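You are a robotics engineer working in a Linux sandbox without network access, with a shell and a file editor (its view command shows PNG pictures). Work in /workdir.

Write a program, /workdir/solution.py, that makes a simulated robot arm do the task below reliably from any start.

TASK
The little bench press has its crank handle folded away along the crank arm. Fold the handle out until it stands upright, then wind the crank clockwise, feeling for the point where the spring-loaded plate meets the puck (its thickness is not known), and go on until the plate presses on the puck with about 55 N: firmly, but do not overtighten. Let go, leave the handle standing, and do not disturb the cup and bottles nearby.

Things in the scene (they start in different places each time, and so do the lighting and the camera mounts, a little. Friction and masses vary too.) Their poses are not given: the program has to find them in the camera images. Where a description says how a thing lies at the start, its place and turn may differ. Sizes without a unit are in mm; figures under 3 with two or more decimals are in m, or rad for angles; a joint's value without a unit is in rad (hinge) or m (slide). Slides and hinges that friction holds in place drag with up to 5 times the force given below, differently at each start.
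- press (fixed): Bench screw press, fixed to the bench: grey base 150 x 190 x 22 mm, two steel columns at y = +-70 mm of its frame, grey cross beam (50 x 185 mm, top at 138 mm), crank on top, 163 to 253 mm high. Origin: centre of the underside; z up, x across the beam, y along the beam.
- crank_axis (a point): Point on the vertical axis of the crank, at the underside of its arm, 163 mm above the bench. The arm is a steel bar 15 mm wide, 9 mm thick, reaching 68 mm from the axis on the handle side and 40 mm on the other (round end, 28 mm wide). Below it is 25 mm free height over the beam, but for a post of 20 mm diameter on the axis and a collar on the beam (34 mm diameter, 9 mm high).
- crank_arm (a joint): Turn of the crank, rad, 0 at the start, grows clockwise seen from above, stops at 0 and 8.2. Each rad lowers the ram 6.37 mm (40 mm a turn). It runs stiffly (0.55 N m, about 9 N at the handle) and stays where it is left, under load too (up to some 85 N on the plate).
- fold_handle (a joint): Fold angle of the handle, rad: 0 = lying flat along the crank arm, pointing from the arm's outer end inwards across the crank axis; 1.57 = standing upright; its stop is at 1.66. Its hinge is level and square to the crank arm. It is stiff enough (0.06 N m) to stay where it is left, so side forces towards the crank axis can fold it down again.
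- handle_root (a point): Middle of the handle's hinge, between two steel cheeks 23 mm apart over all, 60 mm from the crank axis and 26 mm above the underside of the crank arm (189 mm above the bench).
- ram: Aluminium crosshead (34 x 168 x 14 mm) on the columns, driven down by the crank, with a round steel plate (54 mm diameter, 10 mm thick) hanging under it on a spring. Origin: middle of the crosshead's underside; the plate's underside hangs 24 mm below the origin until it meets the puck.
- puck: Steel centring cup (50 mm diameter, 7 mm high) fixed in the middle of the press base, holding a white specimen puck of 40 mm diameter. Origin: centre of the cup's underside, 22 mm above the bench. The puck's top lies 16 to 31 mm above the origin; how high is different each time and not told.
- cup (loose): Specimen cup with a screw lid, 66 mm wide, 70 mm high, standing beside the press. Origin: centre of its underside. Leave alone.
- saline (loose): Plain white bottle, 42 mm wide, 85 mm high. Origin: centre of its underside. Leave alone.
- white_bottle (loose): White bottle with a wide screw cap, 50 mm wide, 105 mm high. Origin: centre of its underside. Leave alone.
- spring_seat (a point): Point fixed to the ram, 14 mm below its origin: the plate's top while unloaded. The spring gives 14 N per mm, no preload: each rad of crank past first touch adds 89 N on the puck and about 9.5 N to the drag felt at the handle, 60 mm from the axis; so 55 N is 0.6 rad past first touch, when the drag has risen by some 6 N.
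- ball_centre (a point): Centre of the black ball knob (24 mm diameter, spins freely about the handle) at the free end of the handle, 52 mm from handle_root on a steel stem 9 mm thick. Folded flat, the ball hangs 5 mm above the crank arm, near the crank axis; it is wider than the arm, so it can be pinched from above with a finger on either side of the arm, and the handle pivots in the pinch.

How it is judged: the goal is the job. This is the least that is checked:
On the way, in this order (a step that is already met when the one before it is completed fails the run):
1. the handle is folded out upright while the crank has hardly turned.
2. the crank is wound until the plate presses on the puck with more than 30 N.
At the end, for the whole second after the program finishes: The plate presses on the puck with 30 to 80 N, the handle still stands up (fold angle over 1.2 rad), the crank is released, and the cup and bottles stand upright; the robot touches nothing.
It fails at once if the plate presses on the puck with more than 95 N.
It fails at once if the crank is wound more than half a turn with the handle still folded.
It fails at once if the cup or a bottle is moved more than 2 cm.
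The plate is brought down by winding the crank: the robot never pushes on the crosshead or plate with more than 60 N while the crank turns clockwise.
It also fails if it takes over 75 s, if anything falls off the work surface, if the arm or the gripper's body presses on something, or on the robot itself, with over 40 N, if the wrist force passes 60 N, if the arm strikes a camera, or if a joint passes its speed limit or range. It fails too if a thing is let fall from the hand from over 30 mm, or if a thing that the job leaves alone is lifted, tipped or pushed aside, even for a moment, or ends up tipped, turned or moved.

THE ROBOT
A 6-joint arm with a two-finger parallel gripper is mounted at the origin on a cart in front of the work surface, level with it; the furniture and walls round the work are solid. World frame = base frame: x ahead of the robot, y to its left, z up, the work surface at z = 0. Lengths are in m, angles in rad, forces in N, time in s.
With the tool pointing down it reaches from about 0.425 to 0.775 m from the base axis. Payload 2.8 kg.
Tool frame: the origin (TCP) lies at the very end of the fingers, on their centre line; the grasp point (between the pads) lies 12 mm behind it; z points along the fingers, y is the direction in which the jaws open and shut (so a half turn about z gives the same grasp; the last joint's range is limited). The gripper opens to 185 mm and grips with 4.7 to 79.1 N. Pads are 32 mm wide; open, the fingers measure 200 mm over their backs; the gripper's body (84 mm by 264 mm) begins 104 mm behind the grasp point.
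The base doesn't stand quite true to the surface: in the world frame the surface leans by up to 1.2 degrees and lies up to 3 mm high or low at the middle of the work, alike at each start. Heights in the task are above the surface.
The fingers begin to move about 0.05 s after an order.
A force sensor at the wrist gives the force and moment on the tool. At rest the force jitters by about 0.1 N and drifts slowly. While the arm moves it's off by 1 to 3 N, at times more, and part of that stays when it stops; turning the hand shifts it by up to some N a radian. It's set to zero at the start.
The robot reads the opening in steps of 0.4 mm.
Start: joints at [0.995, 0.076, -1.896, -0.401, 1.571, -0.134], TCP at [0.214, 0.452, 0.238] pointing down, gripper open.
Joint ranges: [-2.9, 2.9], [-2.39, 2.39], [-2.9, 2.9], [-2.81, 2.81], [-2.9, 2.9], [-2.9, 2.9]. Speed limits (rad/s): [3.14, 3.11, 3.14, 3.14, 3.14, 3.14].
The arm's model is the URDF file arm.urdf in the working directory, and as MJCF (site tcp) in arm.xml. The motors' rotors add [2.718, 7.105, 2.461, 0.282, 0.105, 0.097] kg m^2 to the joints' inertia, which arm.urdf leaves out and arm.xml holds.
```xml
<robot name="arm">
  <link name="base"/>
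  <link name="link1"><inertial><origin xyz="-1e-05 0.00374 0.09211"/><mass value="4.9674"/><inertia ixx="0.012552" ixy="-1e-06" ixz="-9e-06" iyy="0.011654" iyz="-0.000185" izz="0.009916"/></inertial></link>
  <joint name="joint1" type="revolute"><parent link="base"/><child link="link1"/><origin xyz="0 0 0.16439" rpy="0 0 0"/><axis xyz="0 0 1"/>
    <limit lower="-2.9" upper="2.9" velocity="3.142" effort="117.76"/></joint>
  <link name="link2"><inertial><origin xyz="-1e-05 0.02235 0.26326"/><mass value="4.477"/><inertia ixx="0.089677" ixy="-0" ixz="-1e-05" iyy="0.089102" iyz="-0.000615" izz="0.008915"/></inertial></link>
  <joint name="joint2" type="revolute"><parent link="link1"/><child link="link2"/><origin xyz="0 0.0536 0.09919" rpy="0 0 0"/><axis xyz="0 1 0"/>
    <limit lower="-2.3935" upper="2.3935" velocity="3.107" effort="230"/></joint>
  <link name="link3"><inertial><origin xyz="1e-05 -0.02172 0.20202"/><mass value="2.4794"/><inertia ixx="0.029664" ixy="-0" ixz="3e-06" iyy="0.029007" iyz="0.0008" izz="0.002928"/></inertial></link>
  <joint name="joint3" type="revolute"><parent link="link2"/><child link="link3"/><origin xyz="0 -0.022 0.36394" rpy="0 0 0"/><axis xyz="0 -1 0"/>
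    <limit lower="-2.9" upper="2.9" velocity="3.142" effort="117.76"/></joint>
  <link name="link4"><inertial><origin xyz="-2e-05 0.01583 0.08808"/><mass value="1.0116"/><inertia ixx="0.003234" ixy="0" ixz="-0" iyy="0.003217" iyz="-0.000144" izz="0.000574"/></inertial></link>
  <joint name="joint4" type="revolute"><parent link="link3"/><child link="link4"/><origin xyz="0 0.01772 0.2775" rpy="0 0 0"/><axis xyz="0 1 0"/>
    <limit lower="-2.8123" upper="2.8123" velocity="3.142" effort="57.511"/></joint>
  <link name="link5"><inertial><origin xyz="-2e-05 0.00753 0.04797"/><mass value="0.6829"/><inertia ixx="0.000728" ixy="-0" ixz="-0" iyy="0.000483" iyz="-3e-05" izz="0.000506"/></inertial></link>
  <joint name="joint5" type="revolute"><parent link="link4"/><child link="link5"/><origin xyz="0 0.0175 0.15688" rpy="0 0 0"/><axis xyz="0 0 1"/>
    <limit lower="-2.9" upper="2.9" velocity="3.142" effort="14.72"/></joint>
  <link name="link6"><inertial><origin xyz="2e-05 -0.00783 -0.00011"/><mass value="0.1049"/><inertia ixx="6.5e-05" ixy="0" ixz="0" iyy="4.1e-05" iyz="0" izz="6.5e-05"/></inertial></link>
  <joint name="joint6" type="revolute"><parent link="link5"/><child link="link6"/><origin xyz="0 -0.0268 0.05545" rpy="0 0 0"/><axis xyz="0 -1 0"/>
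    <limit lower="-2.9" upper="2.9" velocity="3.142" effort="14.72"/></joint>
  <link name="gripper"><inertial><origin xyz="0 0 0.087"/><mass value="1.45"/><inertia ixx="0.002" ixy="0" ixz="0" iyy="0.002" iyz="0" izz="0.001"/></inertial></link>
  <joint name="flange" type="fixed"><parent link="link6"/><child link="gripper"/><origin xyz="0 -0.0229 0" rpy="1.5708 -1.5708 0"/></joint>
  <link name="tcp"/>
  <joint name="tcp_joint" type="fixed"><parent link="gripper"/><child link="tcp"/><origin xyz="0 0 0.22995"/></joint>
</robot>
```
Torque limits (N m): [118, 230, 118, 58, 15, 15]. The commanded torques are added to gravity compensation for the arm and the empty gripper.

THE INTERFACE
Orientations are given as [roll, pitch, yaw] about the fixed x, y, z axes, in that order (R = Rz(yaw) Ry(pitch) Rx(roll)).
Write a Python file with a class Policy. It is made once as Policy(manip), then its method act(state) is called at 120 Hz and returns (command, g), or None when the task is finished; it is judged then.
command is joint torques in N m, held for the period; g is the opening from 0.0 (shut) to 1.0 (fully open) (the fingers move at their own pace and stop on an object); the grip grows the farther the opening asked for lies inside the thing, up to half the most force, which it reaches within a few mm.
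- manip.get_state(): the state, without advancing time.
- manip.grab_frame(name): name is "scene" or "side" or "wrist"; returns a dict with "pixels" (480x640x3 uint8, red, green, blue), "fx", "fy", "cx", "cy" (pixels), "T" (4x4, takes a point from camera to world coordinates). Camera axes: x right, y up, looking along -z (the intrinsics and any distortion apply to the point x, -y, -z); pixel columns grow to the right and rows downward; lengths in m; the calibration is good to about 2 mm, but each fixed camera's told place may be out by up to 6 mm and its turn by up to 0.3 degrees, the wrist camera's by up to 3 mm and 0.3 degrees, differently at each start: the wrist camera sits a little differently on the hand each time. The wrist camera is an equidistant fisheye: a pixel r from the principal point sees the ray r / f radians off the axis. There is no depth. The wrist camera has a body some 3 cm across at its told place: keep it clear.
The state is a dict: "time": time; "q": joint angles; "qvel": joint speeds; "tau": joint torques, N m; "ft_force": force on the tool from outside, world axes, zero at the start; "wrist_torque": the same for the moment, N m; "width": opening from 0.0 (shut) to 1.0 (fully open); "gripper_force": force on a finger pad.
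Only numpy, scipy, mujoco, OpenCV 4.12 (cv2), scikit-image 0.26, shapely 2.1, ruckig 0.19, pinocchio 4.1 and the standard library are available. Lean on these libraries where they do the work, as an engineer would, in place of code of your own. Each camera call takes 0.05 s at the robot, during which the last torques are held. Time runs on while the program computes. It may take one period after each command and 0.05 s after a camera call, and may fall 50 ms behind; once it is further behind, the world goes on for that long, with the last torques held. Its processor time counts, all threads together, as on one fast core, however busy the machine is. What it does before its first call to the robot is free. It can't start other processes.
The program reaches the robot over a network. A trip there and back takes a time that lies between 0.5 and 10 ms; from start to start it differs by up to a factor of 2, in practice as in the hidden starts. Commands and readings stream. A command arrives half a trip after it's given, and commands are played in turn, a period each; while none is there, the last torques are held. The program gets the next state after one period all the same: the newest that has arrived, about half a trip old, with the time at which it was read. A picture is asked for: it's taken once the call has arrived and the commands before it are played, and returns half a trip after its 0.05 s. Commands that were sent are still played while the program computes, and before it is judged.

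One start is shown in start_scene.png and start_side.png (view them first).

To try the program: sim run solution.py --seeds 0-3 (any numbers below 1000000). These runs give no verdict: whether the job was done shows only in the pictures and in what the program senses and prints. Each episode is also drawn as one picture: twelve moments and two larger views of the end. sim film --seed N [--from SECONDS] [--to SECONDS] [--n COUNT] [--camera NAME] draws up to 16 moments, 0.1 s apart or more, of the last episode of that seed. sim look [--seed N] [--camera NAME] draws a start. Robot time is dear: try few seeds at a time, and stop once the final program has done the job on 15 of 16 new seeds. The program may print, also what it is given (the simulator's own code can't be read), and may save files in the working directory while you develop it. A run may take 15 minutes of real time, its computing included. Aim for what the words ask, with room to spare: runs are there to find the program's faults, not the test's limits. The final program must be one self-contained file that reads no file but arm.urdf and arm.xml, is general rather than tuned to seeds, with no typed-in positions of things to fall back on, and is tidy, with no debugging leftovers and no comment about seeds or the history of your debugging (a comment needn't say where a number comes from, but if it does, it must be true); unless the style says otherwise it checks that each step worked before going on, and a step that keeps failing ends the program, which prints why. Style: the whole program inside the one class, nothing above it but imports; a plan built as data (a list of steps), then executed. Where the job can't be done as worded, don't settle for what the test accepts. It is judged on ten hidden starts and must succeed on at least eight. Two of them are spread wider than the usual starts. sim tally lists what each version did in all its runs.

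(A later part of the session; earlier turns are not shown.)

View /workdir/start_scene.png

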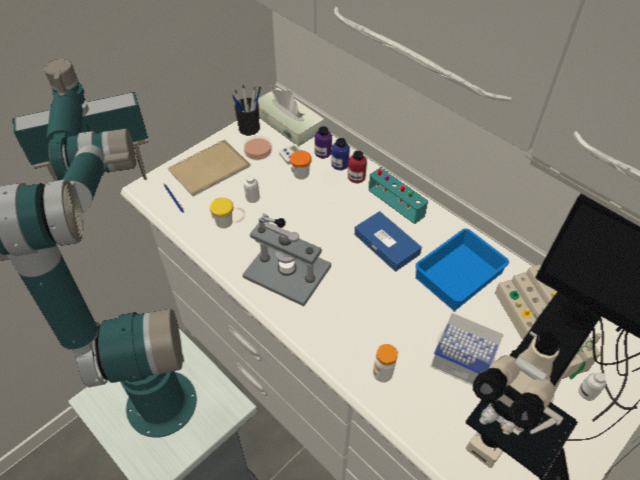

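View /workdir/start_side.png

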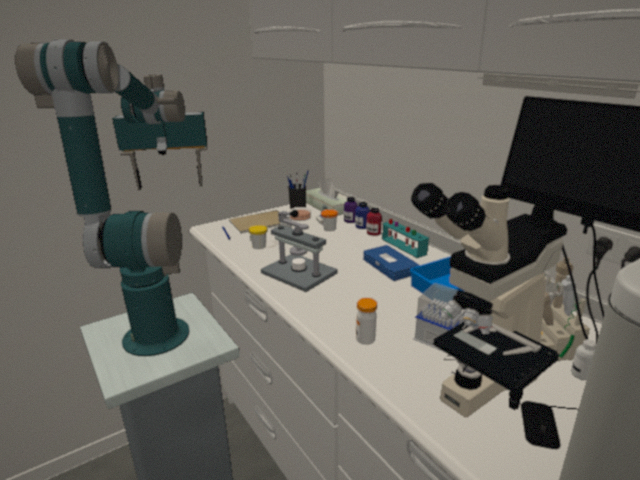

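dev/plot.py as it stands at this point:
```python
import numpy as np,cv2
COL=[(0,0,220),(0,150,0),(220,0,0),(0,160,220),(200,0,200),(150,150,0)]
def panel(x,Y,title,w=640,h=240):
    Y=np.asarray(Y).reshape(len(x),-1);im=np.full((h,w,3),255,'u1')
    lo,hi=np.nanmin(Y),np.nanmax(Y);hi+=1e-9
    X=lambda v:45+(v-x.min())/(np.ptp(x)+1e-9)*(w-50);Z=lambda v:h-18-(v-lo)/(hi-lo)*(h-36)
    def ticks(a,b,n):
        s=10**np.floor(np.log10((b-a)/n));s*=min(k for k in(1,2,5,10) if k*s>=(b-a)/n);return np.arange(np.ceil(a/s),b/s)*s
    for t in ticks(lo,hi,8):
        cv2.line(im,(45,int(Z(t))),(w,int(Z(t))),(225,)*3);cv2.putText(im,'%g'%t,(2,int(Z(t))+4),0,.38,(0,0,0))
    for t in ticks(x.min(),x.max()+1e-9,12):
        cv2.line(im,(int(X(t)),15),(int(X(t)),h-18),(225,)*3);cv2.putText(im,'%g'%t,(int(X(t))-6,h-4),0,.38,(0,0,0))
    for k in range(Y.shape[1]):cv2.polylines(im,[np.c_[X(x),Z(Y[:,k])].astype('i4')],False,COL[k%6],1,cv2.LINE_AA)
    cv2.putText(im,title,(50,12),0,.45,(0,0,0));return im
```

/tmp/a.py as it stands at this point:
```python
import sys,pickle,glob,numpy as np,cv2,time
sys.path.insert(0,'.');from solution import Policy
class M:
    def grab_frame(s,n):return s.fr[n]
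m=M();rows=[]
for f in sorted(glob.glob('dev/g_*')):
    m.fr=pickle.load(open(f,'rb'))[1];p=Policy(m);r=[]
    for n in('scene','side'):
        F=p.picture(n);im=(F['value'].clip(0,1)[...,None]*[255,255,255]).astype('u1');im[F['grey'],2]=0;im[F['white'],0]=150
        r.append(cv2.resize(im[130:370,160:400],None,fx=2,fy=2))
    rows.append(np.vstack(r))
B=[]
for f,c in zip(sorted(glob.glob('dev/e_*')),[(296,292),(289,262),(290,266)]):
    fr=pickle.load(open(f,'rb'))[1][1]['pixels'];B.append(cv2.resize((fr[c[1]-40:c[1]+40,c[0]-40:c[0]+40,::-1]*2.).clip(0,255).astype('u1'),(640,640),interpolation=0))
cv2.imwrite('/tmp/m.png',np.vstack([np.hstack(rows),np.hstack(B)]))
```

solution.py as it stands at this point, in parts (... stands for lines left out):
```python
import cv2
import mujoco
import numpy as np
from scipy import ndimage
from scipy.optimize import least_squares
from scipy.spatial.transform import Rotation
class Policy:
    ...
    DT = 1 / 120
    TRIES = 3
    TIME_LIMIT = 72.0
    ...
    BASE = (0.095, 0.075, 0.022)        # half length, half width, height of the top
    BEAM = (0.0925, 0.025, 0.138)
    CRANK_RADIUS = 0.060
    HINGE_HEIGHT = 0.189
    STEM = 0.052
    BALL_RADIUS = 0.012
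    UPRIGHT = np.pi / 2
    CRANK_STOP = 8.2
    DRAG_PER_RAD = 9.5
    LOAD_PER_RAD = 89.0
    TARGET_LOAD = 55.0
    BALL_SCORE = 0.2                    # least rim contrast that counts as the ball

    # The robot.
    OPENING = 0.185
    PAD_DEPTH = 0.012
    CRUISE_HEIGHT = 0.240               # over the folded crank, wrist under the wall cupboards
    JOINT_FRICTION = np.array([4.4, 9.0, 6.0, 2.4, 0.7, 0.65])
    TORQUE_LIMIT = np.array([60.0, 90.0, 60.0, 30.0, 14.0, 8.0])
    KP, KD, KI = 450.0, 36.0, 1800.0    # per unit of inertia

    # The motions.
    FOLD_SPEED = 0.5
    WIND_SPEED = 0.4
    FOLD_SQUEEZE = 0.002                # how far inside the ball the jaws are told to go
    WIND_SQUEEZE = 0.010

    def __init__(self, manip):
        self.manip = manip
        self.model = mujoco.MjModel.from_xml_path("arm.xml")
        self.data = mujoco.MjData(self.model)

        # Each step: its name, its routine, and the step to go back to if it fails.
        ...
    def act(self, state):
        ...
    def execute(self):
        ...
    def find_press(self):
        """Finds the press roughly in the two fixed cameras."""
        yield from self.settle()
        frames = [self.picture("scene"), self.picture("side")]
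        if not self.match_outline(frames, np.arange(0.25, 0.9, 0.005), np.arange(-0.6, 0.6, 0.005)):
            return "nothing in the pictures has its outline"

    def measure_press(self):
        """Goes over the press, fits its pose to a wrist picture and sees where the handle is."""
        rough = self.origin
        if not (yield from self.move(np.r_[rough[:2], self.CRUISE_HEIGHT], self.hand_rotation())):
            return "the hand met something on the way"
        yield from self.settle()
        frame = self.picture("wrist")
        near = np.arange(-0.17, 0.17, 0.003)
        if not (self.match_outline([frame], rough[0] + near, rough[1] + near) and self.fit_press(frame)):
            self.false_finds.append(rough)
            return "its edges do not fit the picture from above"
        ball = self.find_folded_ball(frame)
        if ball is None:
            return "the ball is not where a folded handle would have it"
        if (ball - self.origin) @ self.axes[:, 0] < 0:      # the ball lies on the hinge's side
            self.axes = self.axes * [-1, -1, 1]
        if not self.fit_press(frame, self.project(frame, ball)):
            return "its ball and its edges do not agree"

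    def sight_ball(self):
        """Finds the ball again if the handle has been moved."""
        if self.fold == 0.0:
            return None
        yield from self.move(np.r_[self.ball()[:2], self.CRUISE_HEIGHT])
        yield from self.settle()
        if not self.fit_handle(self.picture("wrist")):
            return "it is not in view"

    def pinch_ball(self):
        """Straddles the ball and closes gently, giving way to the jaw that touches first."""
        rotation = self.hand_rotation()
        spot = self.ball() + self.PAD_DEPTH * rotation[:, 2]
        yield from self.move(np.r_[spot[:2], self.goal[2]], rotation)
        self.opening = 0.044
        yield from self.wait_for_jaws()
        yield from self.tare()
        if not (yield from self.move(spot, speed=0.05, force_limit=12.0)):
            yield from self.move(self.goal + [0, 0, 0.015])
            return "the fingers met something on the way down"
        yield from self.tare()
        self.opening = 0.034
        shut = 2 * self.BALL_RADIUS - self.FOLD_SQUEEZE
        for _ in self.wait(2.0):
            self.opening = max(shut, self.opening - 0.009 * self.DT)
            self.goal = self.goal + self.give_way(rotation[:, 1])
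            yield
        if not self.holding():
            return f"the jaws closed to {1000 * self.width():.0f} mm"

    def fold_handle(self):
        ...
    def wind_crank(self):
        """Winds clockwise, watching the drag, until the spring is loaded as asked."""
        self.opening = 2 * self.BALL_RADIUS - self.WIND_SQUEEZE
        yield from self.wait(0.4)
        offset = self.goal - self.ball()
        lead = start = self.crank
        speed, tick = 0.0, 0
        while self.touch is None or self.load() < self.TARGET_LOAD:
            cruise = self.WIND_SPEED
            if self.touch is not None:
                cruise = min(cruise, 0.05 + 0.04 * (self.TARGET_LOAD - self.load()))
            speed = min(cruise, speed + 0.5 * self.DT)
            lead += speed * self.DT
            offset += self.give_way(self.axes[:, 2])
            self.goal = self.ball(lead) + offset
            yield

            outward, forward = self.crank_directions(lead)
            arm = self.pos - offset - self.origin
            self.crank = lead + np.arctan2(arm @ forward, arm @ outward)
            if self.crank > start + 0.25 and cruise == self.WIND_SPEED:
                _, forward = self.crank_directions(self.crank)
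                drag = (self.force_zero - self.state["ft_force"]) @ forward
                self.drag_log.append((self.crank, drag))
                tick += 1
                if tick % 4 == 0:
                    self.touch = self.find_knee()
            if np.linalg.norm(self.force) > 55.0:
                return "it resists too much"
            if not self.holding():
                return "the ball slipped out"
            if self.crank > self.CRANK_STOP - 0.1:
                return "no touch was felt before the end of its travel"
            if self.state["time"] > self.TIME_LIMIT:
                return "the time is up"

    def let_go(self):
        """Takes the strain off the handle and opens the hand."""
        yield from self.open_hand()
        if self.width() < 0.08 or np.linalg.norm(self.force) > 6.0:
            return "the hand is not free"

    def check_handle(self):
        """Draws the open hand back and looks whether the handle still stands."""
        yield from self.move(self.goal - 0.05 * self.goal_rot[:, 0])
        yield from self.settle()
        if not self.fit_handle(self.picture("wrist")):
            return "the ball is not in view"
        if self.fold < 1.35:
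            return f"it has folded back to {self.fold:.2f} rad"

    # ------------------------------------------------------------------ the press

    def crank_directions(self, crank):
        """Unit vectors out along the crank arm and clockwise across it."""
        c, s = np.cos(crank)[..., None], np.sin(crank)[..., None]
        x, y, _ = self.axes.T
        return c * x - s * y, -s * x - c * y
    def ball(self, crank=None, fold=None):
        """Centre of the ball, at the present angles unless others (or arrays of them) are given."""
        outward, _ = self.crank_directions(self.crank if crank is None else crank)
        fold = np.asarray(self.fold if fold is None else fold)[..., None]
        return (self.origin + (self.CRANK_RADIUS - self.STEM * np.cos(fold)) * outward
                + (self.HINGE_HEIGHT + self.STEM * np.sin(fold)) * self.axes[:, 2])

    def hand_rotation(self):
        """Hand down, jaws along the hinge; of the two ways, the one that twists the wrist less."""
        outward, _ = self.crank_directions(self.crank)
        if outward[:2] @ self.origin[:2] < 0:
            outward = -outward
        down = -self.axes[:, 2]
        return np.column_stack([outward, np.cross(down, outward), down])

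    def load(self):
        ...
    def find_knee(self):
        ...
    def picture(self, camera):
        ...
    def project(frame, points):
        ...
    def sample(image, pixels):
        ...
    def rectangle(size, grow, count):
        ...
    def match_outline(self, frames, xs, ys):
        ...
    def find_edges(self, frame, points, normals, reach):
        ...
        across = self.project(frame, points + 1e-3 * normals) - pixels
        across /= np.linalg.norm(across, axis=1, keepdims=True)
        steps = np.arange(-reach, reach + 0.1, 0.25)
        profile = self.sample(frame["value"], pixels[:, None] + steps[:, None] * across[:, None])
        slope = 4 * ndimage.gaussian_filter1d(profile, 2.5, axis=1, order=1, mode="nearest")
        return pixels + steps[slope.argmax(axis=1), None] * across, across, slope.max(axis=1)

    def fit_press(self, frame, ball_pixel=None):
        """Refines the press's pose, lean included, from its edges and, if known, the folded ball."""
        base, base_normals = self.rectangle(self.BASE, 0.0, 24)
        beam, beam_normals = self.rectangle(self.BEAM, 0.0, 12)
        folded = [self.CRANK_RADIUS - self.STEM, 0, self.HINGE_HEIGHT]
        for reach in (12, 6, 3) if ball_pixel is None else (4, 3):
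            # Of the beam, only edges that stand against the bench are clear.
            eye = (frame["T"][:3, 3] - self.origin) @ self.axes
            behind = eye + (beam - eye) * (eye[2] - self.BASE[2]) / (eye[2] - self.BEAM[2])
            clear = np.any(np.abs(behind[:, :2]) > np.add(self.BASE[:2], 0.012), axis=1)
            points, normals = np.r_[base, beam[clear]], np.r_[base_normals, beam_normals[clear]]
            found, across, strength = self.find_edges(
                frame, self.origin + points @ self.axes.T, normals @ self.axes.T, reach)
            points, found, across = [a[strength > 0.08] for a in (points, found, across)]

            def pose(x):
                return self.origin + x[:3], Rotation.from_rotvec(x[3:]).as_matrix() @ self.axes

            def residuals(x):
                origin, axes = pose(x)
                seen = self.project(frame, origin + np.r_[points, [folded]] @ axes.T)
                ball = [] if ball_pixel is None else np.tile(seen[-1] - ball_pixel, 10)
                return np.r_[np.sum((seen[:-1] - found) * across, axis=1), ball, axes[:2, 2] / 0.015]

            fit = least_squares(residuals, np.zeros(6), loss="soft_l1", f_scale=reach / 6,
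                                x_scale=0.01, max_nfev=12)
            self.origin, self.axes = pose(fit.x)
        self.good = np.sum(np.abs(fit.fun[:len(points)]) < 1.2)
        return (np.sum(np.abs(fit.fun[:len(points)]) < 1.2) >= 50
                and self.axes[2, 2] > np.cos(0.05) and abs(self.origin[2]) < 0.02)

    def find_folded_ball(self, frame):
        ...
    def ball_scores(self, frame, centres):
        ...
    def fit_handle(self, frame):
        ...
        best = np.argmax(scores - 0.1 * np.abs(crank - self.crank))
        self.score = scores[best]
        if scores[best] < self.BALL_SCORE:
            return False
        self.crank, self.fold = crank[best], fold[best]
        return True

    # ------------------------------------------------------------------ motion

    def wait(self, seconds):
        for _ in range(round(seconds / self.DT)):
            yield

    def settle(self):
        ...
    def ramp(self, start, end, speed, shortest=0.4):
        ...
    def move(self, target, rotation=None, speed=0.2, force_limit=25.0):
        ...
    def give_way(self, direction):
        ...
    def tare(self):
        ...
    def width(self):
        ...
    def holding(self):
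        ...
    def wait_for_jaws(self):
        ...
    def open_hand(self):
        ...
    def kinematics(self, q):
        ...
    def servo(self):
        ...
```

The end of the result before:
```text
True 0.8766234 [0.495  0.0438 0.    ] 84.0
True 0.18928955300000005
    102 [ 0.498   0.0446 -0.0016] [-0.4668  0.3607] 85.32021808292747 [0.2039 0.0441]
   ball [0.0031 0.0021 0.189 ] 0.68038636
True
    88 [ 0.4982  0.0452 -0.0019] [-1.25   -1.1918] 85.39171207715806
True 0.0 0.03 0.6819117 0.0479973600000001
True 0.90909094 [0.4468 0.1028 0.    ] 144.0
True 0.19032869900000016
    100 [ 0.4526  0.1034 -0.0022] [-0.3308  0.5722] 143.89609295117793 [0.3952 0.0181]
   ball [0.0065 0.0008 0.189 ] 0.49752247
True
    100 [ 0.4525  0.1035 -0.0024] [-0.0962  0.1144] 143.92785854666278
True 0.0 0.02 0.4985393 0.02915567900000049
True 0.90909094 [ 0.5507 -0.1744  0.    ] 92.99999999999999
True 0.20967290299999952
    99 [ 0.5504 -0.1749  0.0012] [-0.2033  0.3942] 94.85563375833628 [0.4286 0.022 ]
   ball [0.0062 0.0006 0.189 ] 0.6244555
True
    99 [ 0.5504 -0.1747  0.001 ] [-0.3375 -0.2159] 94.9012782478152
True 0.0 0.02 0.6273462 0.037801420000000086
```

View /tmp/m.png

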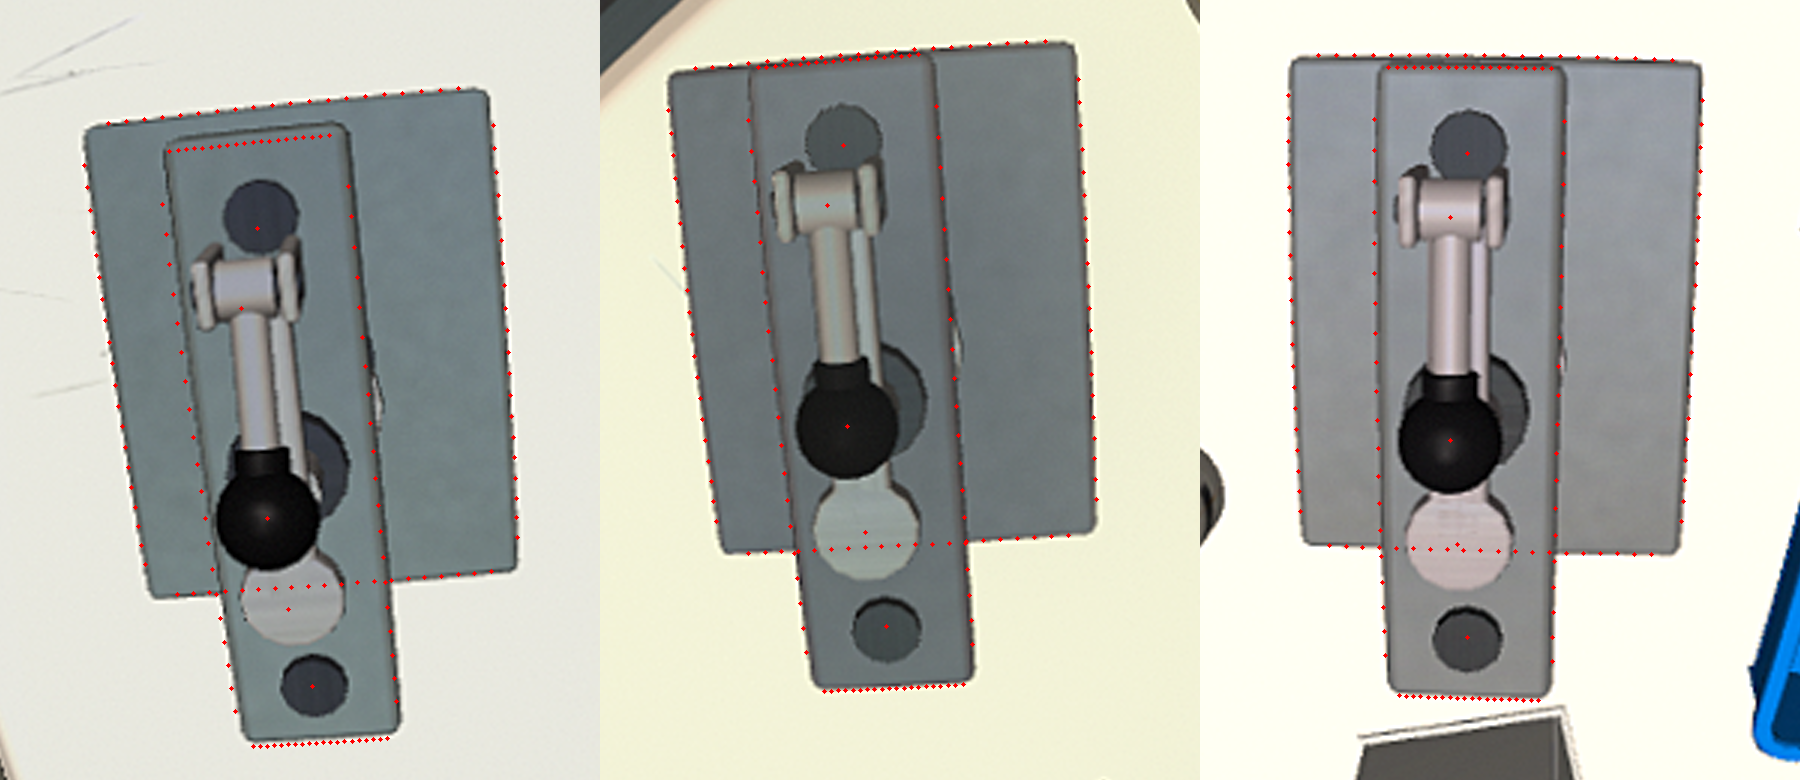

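```bash
cd /workdir; cat > /tmp/a.py <<'E'
import sys,pickle,glob,numpy as np,cv2,time
sys.path.insert(0,'.');from solution import Policy
np.set_printoptions(precision=4,suppress=True)
class M:
    def grab_frame(s,n):return s.fr[n]
m=M()
for f in sorted(glob.glob('dev/e_*')):
    L,fr=pickle.load(open(f,'rb'));p=Policy(m);r=L[L[:,1]==1][-1,47:50];near=np.arange(-.17,.17,.003)
    m.fr={'wrist':fr[2]};G=p.picture('wrist')
    m.fr={'wrist':fr[1]};F=p.picture('wrist');p.match_outline([F],r[0]+near,r[1]+near);p.fit_press(F)
    X=np.mgrid[-.003:.018:.0005,-.004:.004:.0005,.182:.215:.0005].reshape(3,-1).T;C=p.origin+X@p.axes.T
    s=p.ball_scores(F,C)+p.ball_scores(G,C);b=X[s>.95*s.max()].mean(0);print(b,s.max(),np.arcsin((b[2]-.189)/.052))
E
python /tmp/a.py
```

```text
[0.0079 0.0007 0.2007] 1.4145498 0.22650944533760248
[0.0076 0.0004 0.1924] 1.1756375 0.0652548605274089
[0.0077 0.0003 0.1937] 1.3388045 0.08999194371305348
```

```bash
cd /workdir; cat > /tmp/ed.py <<'E'
s=open('solution.py').read()
def cut(a,b,new):
    global s
    i=s.index(a);j=s.index(b,i);s=s[:i]+new+s[j:]
cut('    def measure_press','    def pinch_ball','''    def measure_press(self):
        """Goes over the press, fits its pose to a wrist picture and sees which end has the hinge."""
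        rough, rotation = self.origin, self.hand_rotation()
        if not (yield from self.move(self.viewpoint(rough, rotation, self.VIEWS[0]), rotation)):
            return "the hand met something on the way"
        yield from self.settle()
        frame = self.picture("wrist")
        near = np.arange(-0.17, 0.17, 0.003)
        if not (self.match_outline([frame], rough[0] + near, rough[1] + near) and self.fit_press(frame)):
            self.false_finds.append(rough)
            return "its edges do not fit the picture from above"
        places = np.mgrid[-0.024:0.024:0.001, -0.006:0.006:0.001, 0.0:0.03:0.01].reshape(3, -1).T
        ball = self.find_ball([frame], self.origin + (places + [0, 0, self.HINGE_HEIGHT]) @ self.axes.T)
        if ball is None:
            return "the ball is not where a folded handle would have it"
        if (ball - self.origin) @ self.axes[:, 0] < 0:      # the folded ball lies on the hinge's side
            self.axes = self.axes * [-1, -1, 1]

    def sight_ball(self):
        """Finds the ball in two wrist pictures, and from it the angles of handle and crank."""
        frames = []
        for shift in self.VIEWS:
            if not (yield from self.move(self.viewpoint(self.ball(), self.goal_rot, shift))):
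                return "the hand met something on the way"
            yield from self.settle()
            frames.append(self.picture("wrist"))

        wound = self.crank != 0.0
        turns = np.arange(-0.3, 0.3, 0.02) if wound else np.zeros(1)
        ball = self.find_ball(frames, self.ball(self.crank + turns[:, None], np.arange(0.0, 1.7, 0.02)))
        if ball is not None:
            nearby = np.mgrid[-3:3.1:0.5, -3:3.1:0.5, -9:9.1:1.0].reshape(3, -1).T / 1000
            ball = self.find_ball(frames, ball + nearby)
        if ball is None:
            return "it is not in view"
        if wound:
            self.crank = self.crank_angle(ball, self.crank)
        outward, _ = self.crank_directions(self.crank)
        arm = ball - self.origin
        self.fold = np.arctan2(arm @ self.axes[:, 2] - self.HINGE_HEIGHT, self.CRANK_RADIUS - arm @ outward)

''')
cut('    def check_handle','    # ------------------------------------------------------------------ the press','''    def check_handle(self):
        """Looks whether the handle still stands."""
        fault = yield from self.sight_ball()
        if fault is None and self.fold < 1.35:
            return f"it has folded back to {self.fold:.2f} rad"
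        return fault

''')
s=s.replace('''    def hand_rotation''','''    def crank_angle(self, ball, near):
        """The crank angle that goes with this place of the ball, in the same turn as near."""
        outward, forward = self.crank_directions(near)
        return near + np.arctan2((ball - self.origin) @ forward, (ball - self.origin) @ outward)

    def viewpoint(self, target, rotation, shift):
        """Place for the hand over a target, shifted towards the side that carries the camera."""
        return np.r_[(target + shift * rotation[:, 0])[:2], self.CRUISE_HEIGHT]

    def hand_rotation''')
s=s.replace('''            outward, forward = self.crank_directions(lead)
            arm = self.pos - offset - self.origin
            self.crank = lead + np.arctan2(arm @ forward, arm @ outward)
''','''            self.crank = self.crank_angle(self.pos - offset, lead)
''')
cut('    def fit_press','    # ------------------------------------------------------------------ motion','''    def fit_press(self, frame):
        """Refines the press's pose, lean included, from the edges of its base and beam."""
        base, base_normals = self.rectangle(self.BASE, 0.0, 24)
        beam, beam_normals = self.rectangle(self.BEAM, 0.0, 12)
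        for reach in (12, 6, 3):
            # Of the beam, only edges that stand against the bench are clear.
            eye = (frame["T"][:3, 3] - self.origin) @ self.axes
            behind = eye + (beam - eye) * (eye[2] - self.BASE[2]) / (eye[2] - self.BEAM[2])
            clear = np.any(np.abs(behind[:, :2]) > np.add(self.BASE[:2], 0.012), axis=1)
            points, normals = np.r_[base, beam[clear]], np.r_[base_normals, beam_normals[clear]]
            found, across, strength = self.find_edges(
                frame, self.origin + points @ self.axes.T, normals @ self.axes.T, reach)
            points, found, across = [a[strength > 0.08] for a in (points, found, across)]
            if len(points) < 50:
                return False

            def pose(x):
                return self.origin + x[:3], Rotation.from_rotvec(x[3:]).as_matrix() @ self.axes

            def residuals(x):
                origin, axes = pose(x)
                seen = self.project(frame, origin + points @ axes.T)
                return np.r_[np.sum((seen - found) * across, axis=1), axes[:2, 2] / 0.015]

            fit = least_squares(residuals, np.zeros(6), loss="soft_l1", f_scale=reach / 6,
                                x_scale=0.01, max_nfev=12)
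            self.origin, self.axes = pose(fit.x)
        self.good = np.sum(np.abs(fit.fun) < 1.2)
        return (np.sum(np.abs(fit.fun) < 1.2) >= 50
                and self.axes[2, 2] > np.cos(0.05) and abs(self.origin[2]) < 0.02)

    def find_ball(self, frames, places):
        """Of these places, the one where a dark disc of the ball's size shows best, or None."""
        places = places.reshape(-1, 3)
        turn = np.linspace(0, 2 * np.pi, 24, endpoint=False)
        ring = np.c_[np.cos(turn), np.sin(turn)]
        contrast = np.zeros(len(places))
        for frame in frames:
            pixels = self.project(frame, places)[:, None]
            radius = frame["fx"] * self.BALL_RADIUS / np.linalg.norm(places - frame["T"][:3, 3], axis=1)
            inner, outer = [self.sample(frame["value"], pixels + (radius[:, None, None] + gap) * ring)
                            for gap in (-2.0, 2.0)]
            contrast += np.mean((outer - inner) / (outer + inner + 0.05), axis=1) / len(frames)
        self.score = contrast.max()
        if contrast.max() < 0.2:
            return None
        return places[contrast > 0.95 * contrast.max()].mean(axis=0)

''')
s=s.replace('''    BALL_SCORE = 0.2                    # least rim contrast that counts as the ball
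''','')
s=s.replace('''    JOINT_FRICTION =''','''    VIEWS = (-0.065, 0.0)               # shifts of the hand for a stereo pair of wrist pictures
    JOINT_FRICTION =''')
open('solution.py','w').write(s)
E
python /tmp/ed.py
cat > dev/tail.py <<'E'


_P=Policy
class Policy(_P):
    def __init__(s,m):
        super().__init__(m);s.L=[];s.F=[];s.tag=0
        def wrap(i,n,f):
            def g():
                s.tag=i;r=yield from f()
                a=s.axes if s.axes is not None else np.eye(3)
                print(f"{s.state['time']:.1f} {n}: crank {s.crank:.3f} fold {s.fold:.3f} w {1e3*s.width():.1f} gf {s.state['gripper_force']:.1f} score {getattr(s,'score',0):.2f}"+(f" o {np.round(s.origin,4)} yaw {np.degrees(np.arctan2(a[1,0],a[0,0])):.1f} lean {np.degrees(a[:2,2]).round(2)} good {getattr(s,'good',0)}" if i<2 else ''))
                return r
            return g
        s.plan=[(n,wrap(i,n,f),b) for i,(n,f,b) in enumerate(s.plan)]
    def picture(s,c):
        f=super().picture(c);s.F.append({k:v for k,v in f.items() if k not in('value','grey','white')});return f
    def act(s,st):
        r=super().act(st)
        if r is None:
            import pickle,time
            n=f'dev/r_{time.time_ns()}.pkl';print(n)
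            pickle.dump(dict(L=np.array(s.L),F=s.F,origin=s.origin,axes=s.axes,drag=np.array(s.drag_log),touch=s.touch,crank=s.crank),open(n,'wb'));return None
        s.L.append(np.r_[st['time'],s.tag,st['q'],st['qvel'],s.q_ref,s.qd_ref,r[0],st['tau'],st['ft_force']-s.force_zero,st['wrist_torque'],s.pos,s.goal,st['width'],st['gripper_force'],s.crank,s.fold])
        return r
E
cat > dev/go.sh <<'E'
cd /workdir; cat solution.py dev/tail.py > dev/logged.py; sim run dev/logged.py --seeds $1
E
cat > dev/show.py <<'E'
import sys,pickle,glob,numpy as np,cv2
from scipy.ndimage import uniform_filter1d as U
sys.path.insert(0,'dev');from plot import panel
cols=[]
for f in sorted(glob.glob('dev/r_*'))[-int(sys.argv[1]):]:
    D=pickle.load(open(f,'rb'));L=D['L'];L=L[L[:,1]>=3];t=L[:,0];A=D['axes'];c=L[:,52:53]
    o=np.cos(c)*A[:,0]-np.sin(c)*A[:,1];fw=-np.sin(c)*A[:,0]-np.cos(c)*A[:,1]
    pol=lambda V:np.c_[(V*o).sum(1),(V*fw).sum(1),V@A[:,2]]
    ph=L[:,53:54];ball=D['origin']+(.06-.052*np.cos(ph))*o+(.189+.052*np.sin(ph))*A[:,2]
    d=D['drag'] if len(D['drag']) else np.eye(2)
    cols.append(np.vstack([panel(t,pol(L[:,44:47]-L[:,47:50]).clip(-.006,.006)*1e3,'err mm out(r) fwd(g) up(b) '+f[-12:]),panel(t,U(pol(L[:,38:41]),6,axis=0),'F'),panel(t,pol(L[:,44:47]-ball+.012*A[:,2]).clip(-.008,.008)*1e3,'hand-ball'),panel(t,U(L[:,41:44],6,axis=0),'M'),panel(t,np.c_[(L[:,50]*185).clip(0,40),L[:,51],c],'w, gf, crank'),panel(d[:,0],np.c_[d[:,1],U(d[:,1],24)],'drag touch %s'%D['touch'])]))
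cv2.imwrite('/tmp/m.png',np.hstack(cols))
E
bash dev/go.sh 1-2; python dev/show.py 2
```

View /tmp/m.png

```text
seed 1: ran (36.01 s)
  peaks (forces smoothed over 0.04 s; joint_speed as a share of its limit): {'wrist_N': 18.0, 'joint_speed': 0.18}
  printed:
    0.5 find the press: crank 0.000 fold 0.000 w 184.9 gf 0.0 score 0.64 o [0.445 0.085 0.   ] yaw 147.0 lean [0. 0.] good 0
    3.5 measure the press: crank 0.000 fold 0.000 w 184.9 gf 0.0 score 0.45 o [ 0.453   0.1059 -0.0027] yaw 143.9 lean [-0.39  0.22] good 98
    5.8 sight the ball: crank 0.000 fold 0.087 w 184.9 gf 0.0 score 0.49
    11.4 pinch the ball: crank 0.000 fold 0.087 w 22.7 gf 34.5 score 0.49
    14.6 fold the handle out: crank 0.000 fold 1.571 w 22.7 gf 34.5 score 0.49
    30.4 wind the crank: crank 5.926 fold 1.571 w 22.7 gf 39.6 score 0.49
    32.4 let go: crank 5.926 fold 1.571 w 183.1 gf 0.0 score 0.49
    34.7 check the handle: crank 5.900 fold 1.524 w 184.9 gf 0.0 score 0.59
    Done: touch at 5.31 rad, about 53 N on the puck, handle at 1.52 rad.
    dev/r_1799219747059260992.pkl
seed 2: ran (34.38 s)
  peaks (forces smoothed over 0.04 s; joint_speed as a share of its limit): {'wrist_N': 16.0, 'joint_speed': 0.29}
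  printed:
    0.5 find the press: crank 0.000 fold 0.000 w 184.9 gf 0.0 score 0.77 o [0.495 0.045 0.   ] yaw 84.0 lean [0. 0.] good 0
    3.8 measure the press: crank 0.000 fold 0.000 w 184.9 gf 0.0 score 0.71 o [ 0.4981  0.0441 -0.0027] yaw 85.3 lean [-0.43  0.41] good 100
    6.2 sight the ball: crank 0.000 fold 0.287 w 184.9 gf 0.0 score 0.70
    11.5 pinch the ball: crank 0.000 fold 0.287 w 22.7 gf 34.5 score 0.70
    14.3 fold the handle out: crank 0.000 fold 1.571 w 22.7 gf 34.5 score 0.70
    28.7 wind the crank: crank 5.304 fold 1.571 w 22.7 gf 39.5 score 0.70
    30.8 let go: crank 5.304 fold 1.571 w 183.1 gf 0.0 score 0.70
    33.0 check the handle: crank 5.239 fold 1.593 w 184.9 gf 0.0 score 0.85
    Done: touch at 4.69 rad, about 49 N on the puck, handle at 1.59 rad.
    dev/r_1799219743077897278.pkl
seed 1 drawn, picture: /workdir/pics/film_9_1.png
seed 2 drawn, picture: /workdir/pics/film_9_2.png
2 run
```

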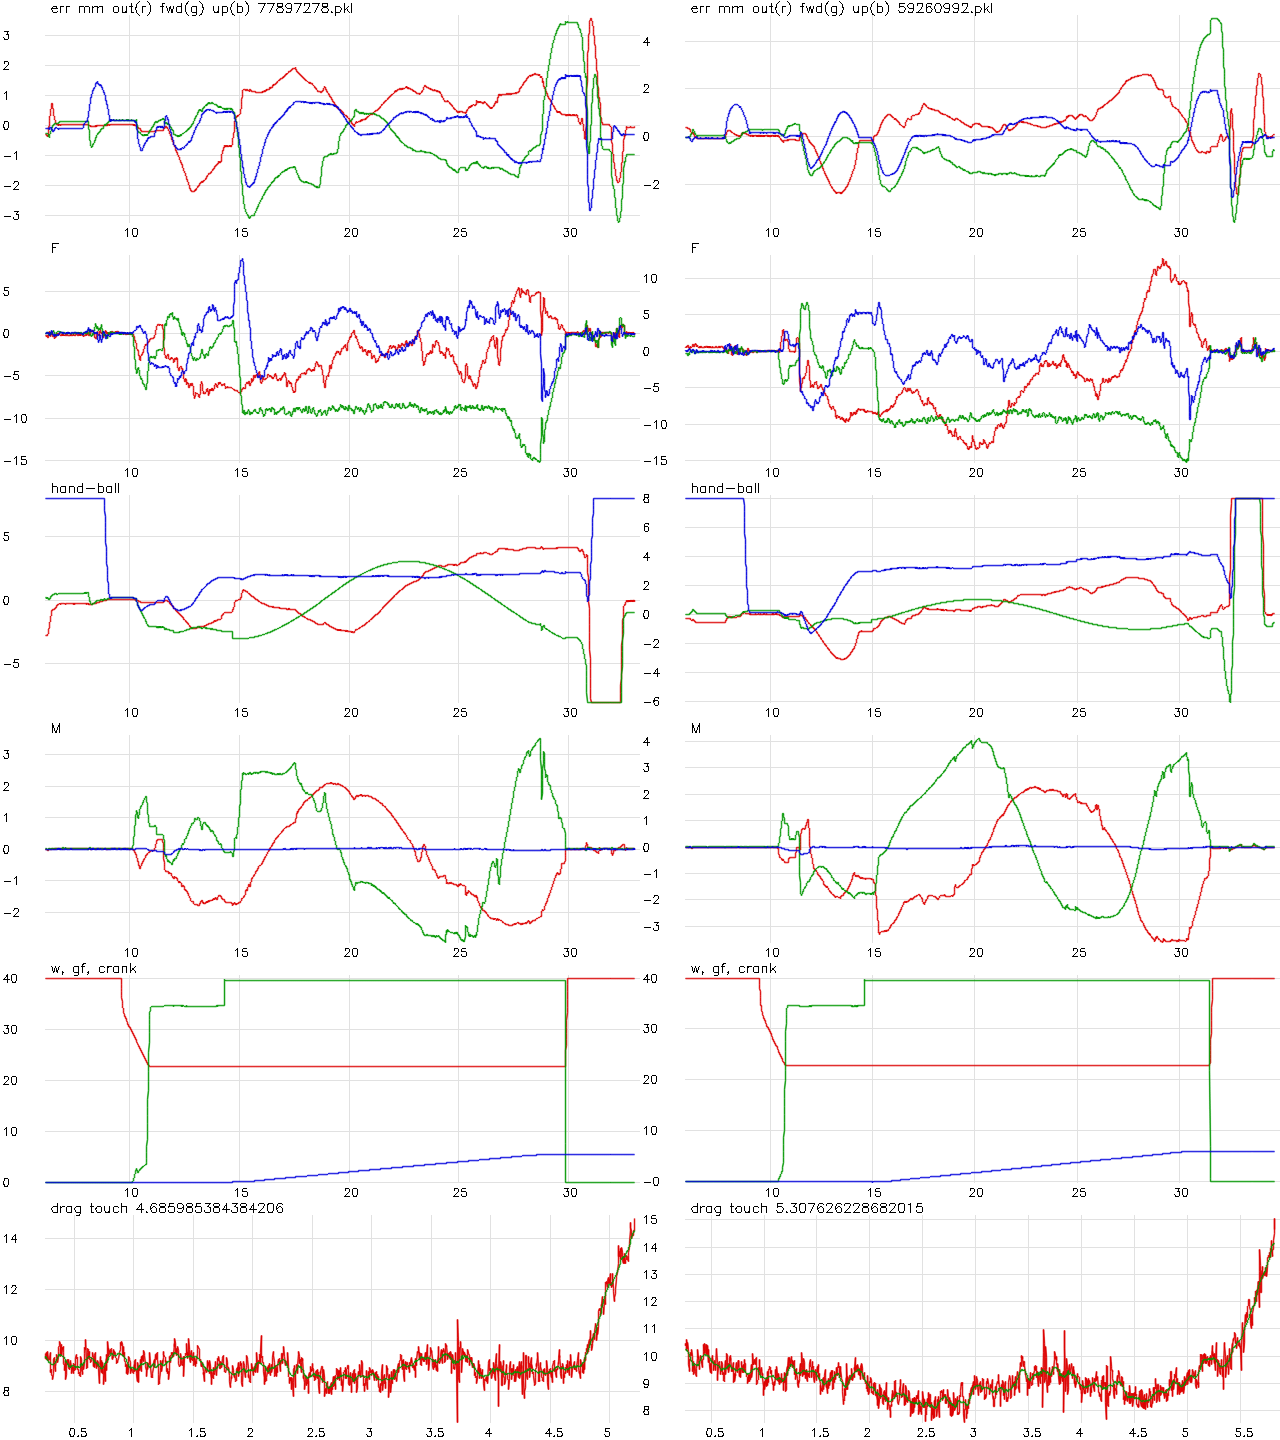

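View /workdir/pics/film_9_1.png

```bash
cd /workdir; cat > /tmp/ed.py <<'E'
s=open('solution.py').read()
def rep(a,b):
    global s
    assert a in s,a
    s=s.replace(a,b)
rep('''            offset += self.give_way(self.axes[:, 2])
''','''            outward, _ = self.crank_directions(self.crank)
            offset += self.give_way(self.axes[:, 2]) + self.give_way(outward)
''')
rep('''    FOLD_SQUEEZE = 0.002                # how far inside the ball the jaws are told to go
    WIND_SQUEEZE = 0.010
''','''    SQUEEZE = 0.006                     # how far inside the ball the jaws are told to go
''')
rep('self.FOLD_SQUEEZE','self.SQUEEZE')
rep('''        self.opening = 2 * self.BALL_RADIUS - self.WIND_SQUEEZE
        yield from self.wait(0.4)
''','')
open('solution.py','w').write(s)
E
python /tmp/ed.py; bash dev/go.sh 3-5; python dev/show.py 3
```

View /tmp/m.png

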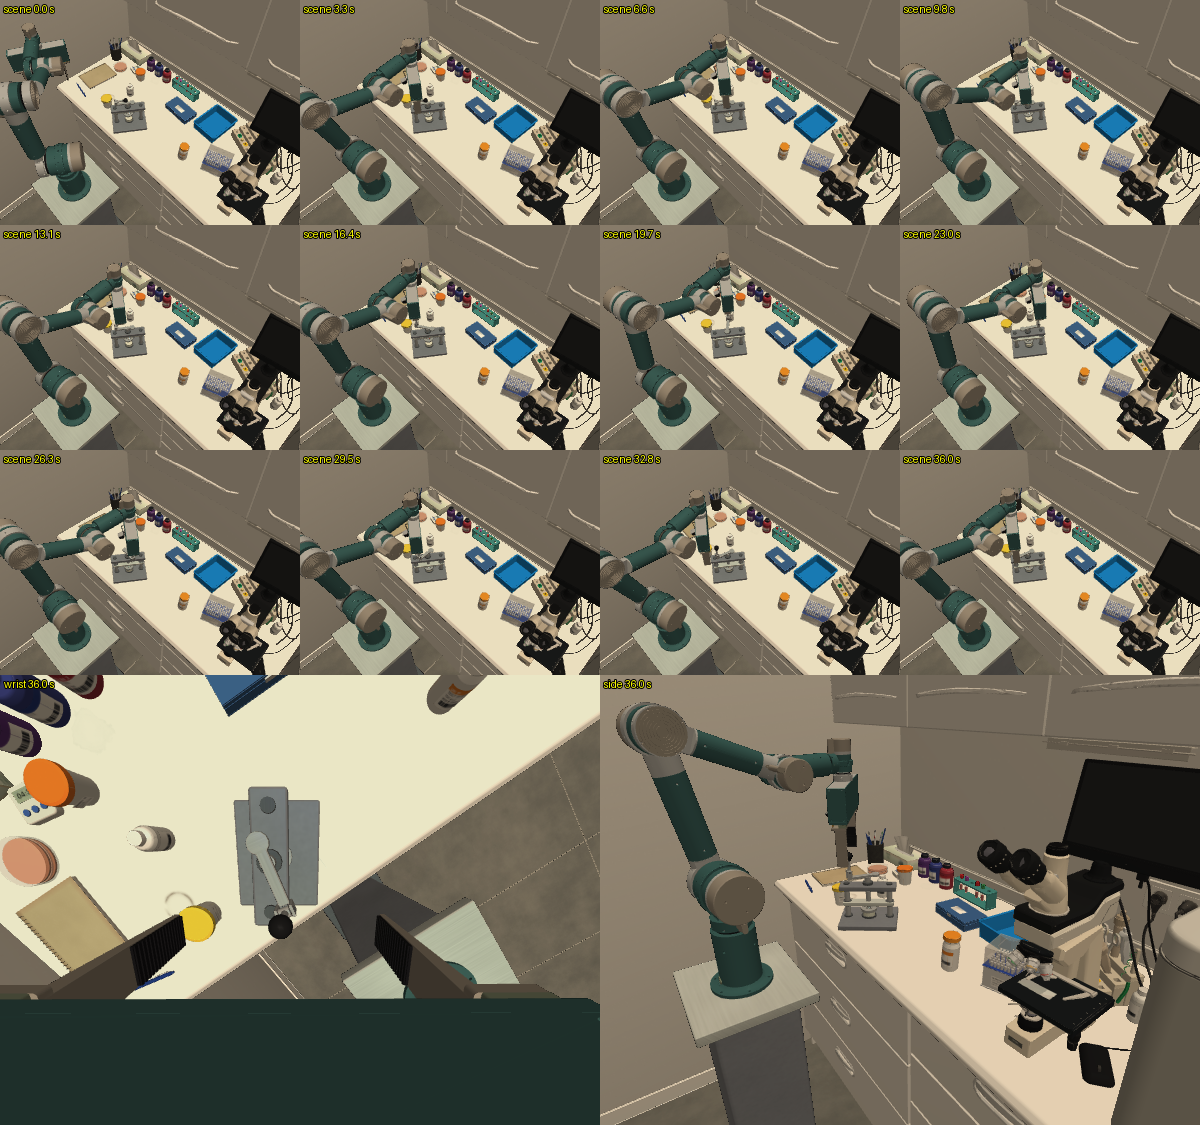

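```text
seed 3: ran (36.02 s)
  peaks (forces smoothed over 0.04 s; joint_speed as a share of its limit): {'wrist_N': 15.79, 'joint_speed': 0.21}
  printed:
    0.5 find the press: crank 0.000 fold 0.000 w 184.9 gf 0.0 score 0.66 o [ 0.54  -0.185  0.   ] yaw 96.0 lean [0. 0.] good 0
    4.8 measure the press: crank 0.000 fold 0.000 w 184.9 gf 0.0 score 0.68 o [ 0.5494 -0.1767  0.0009] yaw 94.9 lean [-0.64  0.29] good 100
    7.2 sight the ball: crank 0.000 fold 0.114 w 184.9 gf 0.0 score 0.69
    12.6 pinch the ball: crank 0.000 fold 0.114 w 22.7 gf 39.5 score 0.69
    15.7 fold the handle out: crank 0.000 fold 1.571 w 22.7 gf 39.5 score 0.69
    30.0 wind the crank: crank 5.401 fold 1.571 w 22.7 gf 39.5 score 0.69
    32.4 let go: crank 5.401 fold 1.571 w 183.1 gf 0.0 score 0.69
    34.7 check the handle: crank 5.428 fold 1.618 w 184.9 gf 0.0 score 0.81
    Done: touch at 4.78 rad, about 57 N on the puck, handle at 1.62 rad.
    dev/r_1799219893940628893.pkl
seed 4: ran (32.72 s)
  peaks (forces smoothed over 0.04 s; joint_speed as a share of its limit): {'wrist_N': 15.33, 'joint_speed': 0.24}
  printed:
    0.5 find the press: crank 0.000 fold 0.000 w 184.9 gf 0.0 score 0.75 o [ 0.515 -0.01   0.   ] yaw 60.0 lean [0. 0.] good 0
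    4.0 measure the press: crank 0.000 fold 0.000 w 184.9 gf 0.0 score 0.53 o [ 0.5278  0.0017 -0.0041] yaw 61.2 lean [-0.21  0.41] good 102
    6.4 sight the ball: crank 0.000 fold 0.296 w 184.9 gf 0.0 score 0.48
    11.7 pinch the ball: crank 0.000 fold 0.296 w 22.7 gf 39.6 score 0.48
    14.5 fold the handle out: crank 0.000 fold 1.571 w 22.7 gf 39.6 score 0.48
    26.9 wind the crank: crank 4.677 fold 1.571 w 22.7 gf 39.6 score 0.48
    29.1 let go: crank 4.677 fold 1.571 w 183.1 gf 0.0 score 0.48
    31.4 check the handle: crank 4.707 fold 1.624 w 184.9 gf 0.0 score 0.65
    Done: touch at 4.06 rad, about 58 N on the puck, handle at 1.62 rad.
    dev/r_1799219884285770478.pkl
seed 5: ran (35.3 s)
  peaks (forces smoothed over 0.04 s; joint_speed as a share of its limit): {'wrist_N': 14.94, 'joint_speed': 0.23}
  printed:
    0.5 find the press: crank 0.000 fold 0.000 w 184.9 gf 0.0 score 0.77 o [0.46  0.155 0.   ] yaw 66.0 lean [0. 0.] good 0
    3.2 measure the press: crank 0.000 fold 0.000 w 184.9 gf 0.0 score 0.66 o [ 0.4687  0.167  -0.0048] yaw 66.7 lean [-0.32  0.39] good 100
    5.5 sight the ball: crank 0.000 fold 0.145 w 184.9 gf 0.0 score 0.62
    11.1 pinch the ball: crank 0.000 fold 0.145 w 22.7 gf 39.5 score 0.62
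    14.1 fold the handle out: crank 0.000 fold 1.571 w 22.7 gf 39.5 score 0.62
    29.2 wind the crank: crank 5.739 fold 1.571 w 22.7 gf 39.6 score 0.62
    31.7 let go: crank 5.739 fold 1.571 w 183.1 gf 0.0 score 0.62
    33.9 check the handle: crank 5.708 fold 1.610 w 184.9 gf 0.0 score 0.79
    Done: touch at 5.12 rad, about 52 N on the puck, handle at 1.61 rad.
    dev/r_1799219888165113839.pkl
seed 3 drawn, picture: /workdir/pics/film_12_3.png
seed 4 drawn, picture: /workdir/pics/film_12_4.png
seed 5 drawn, picture: /workdir/pics/film_12_5.png
3 run
```

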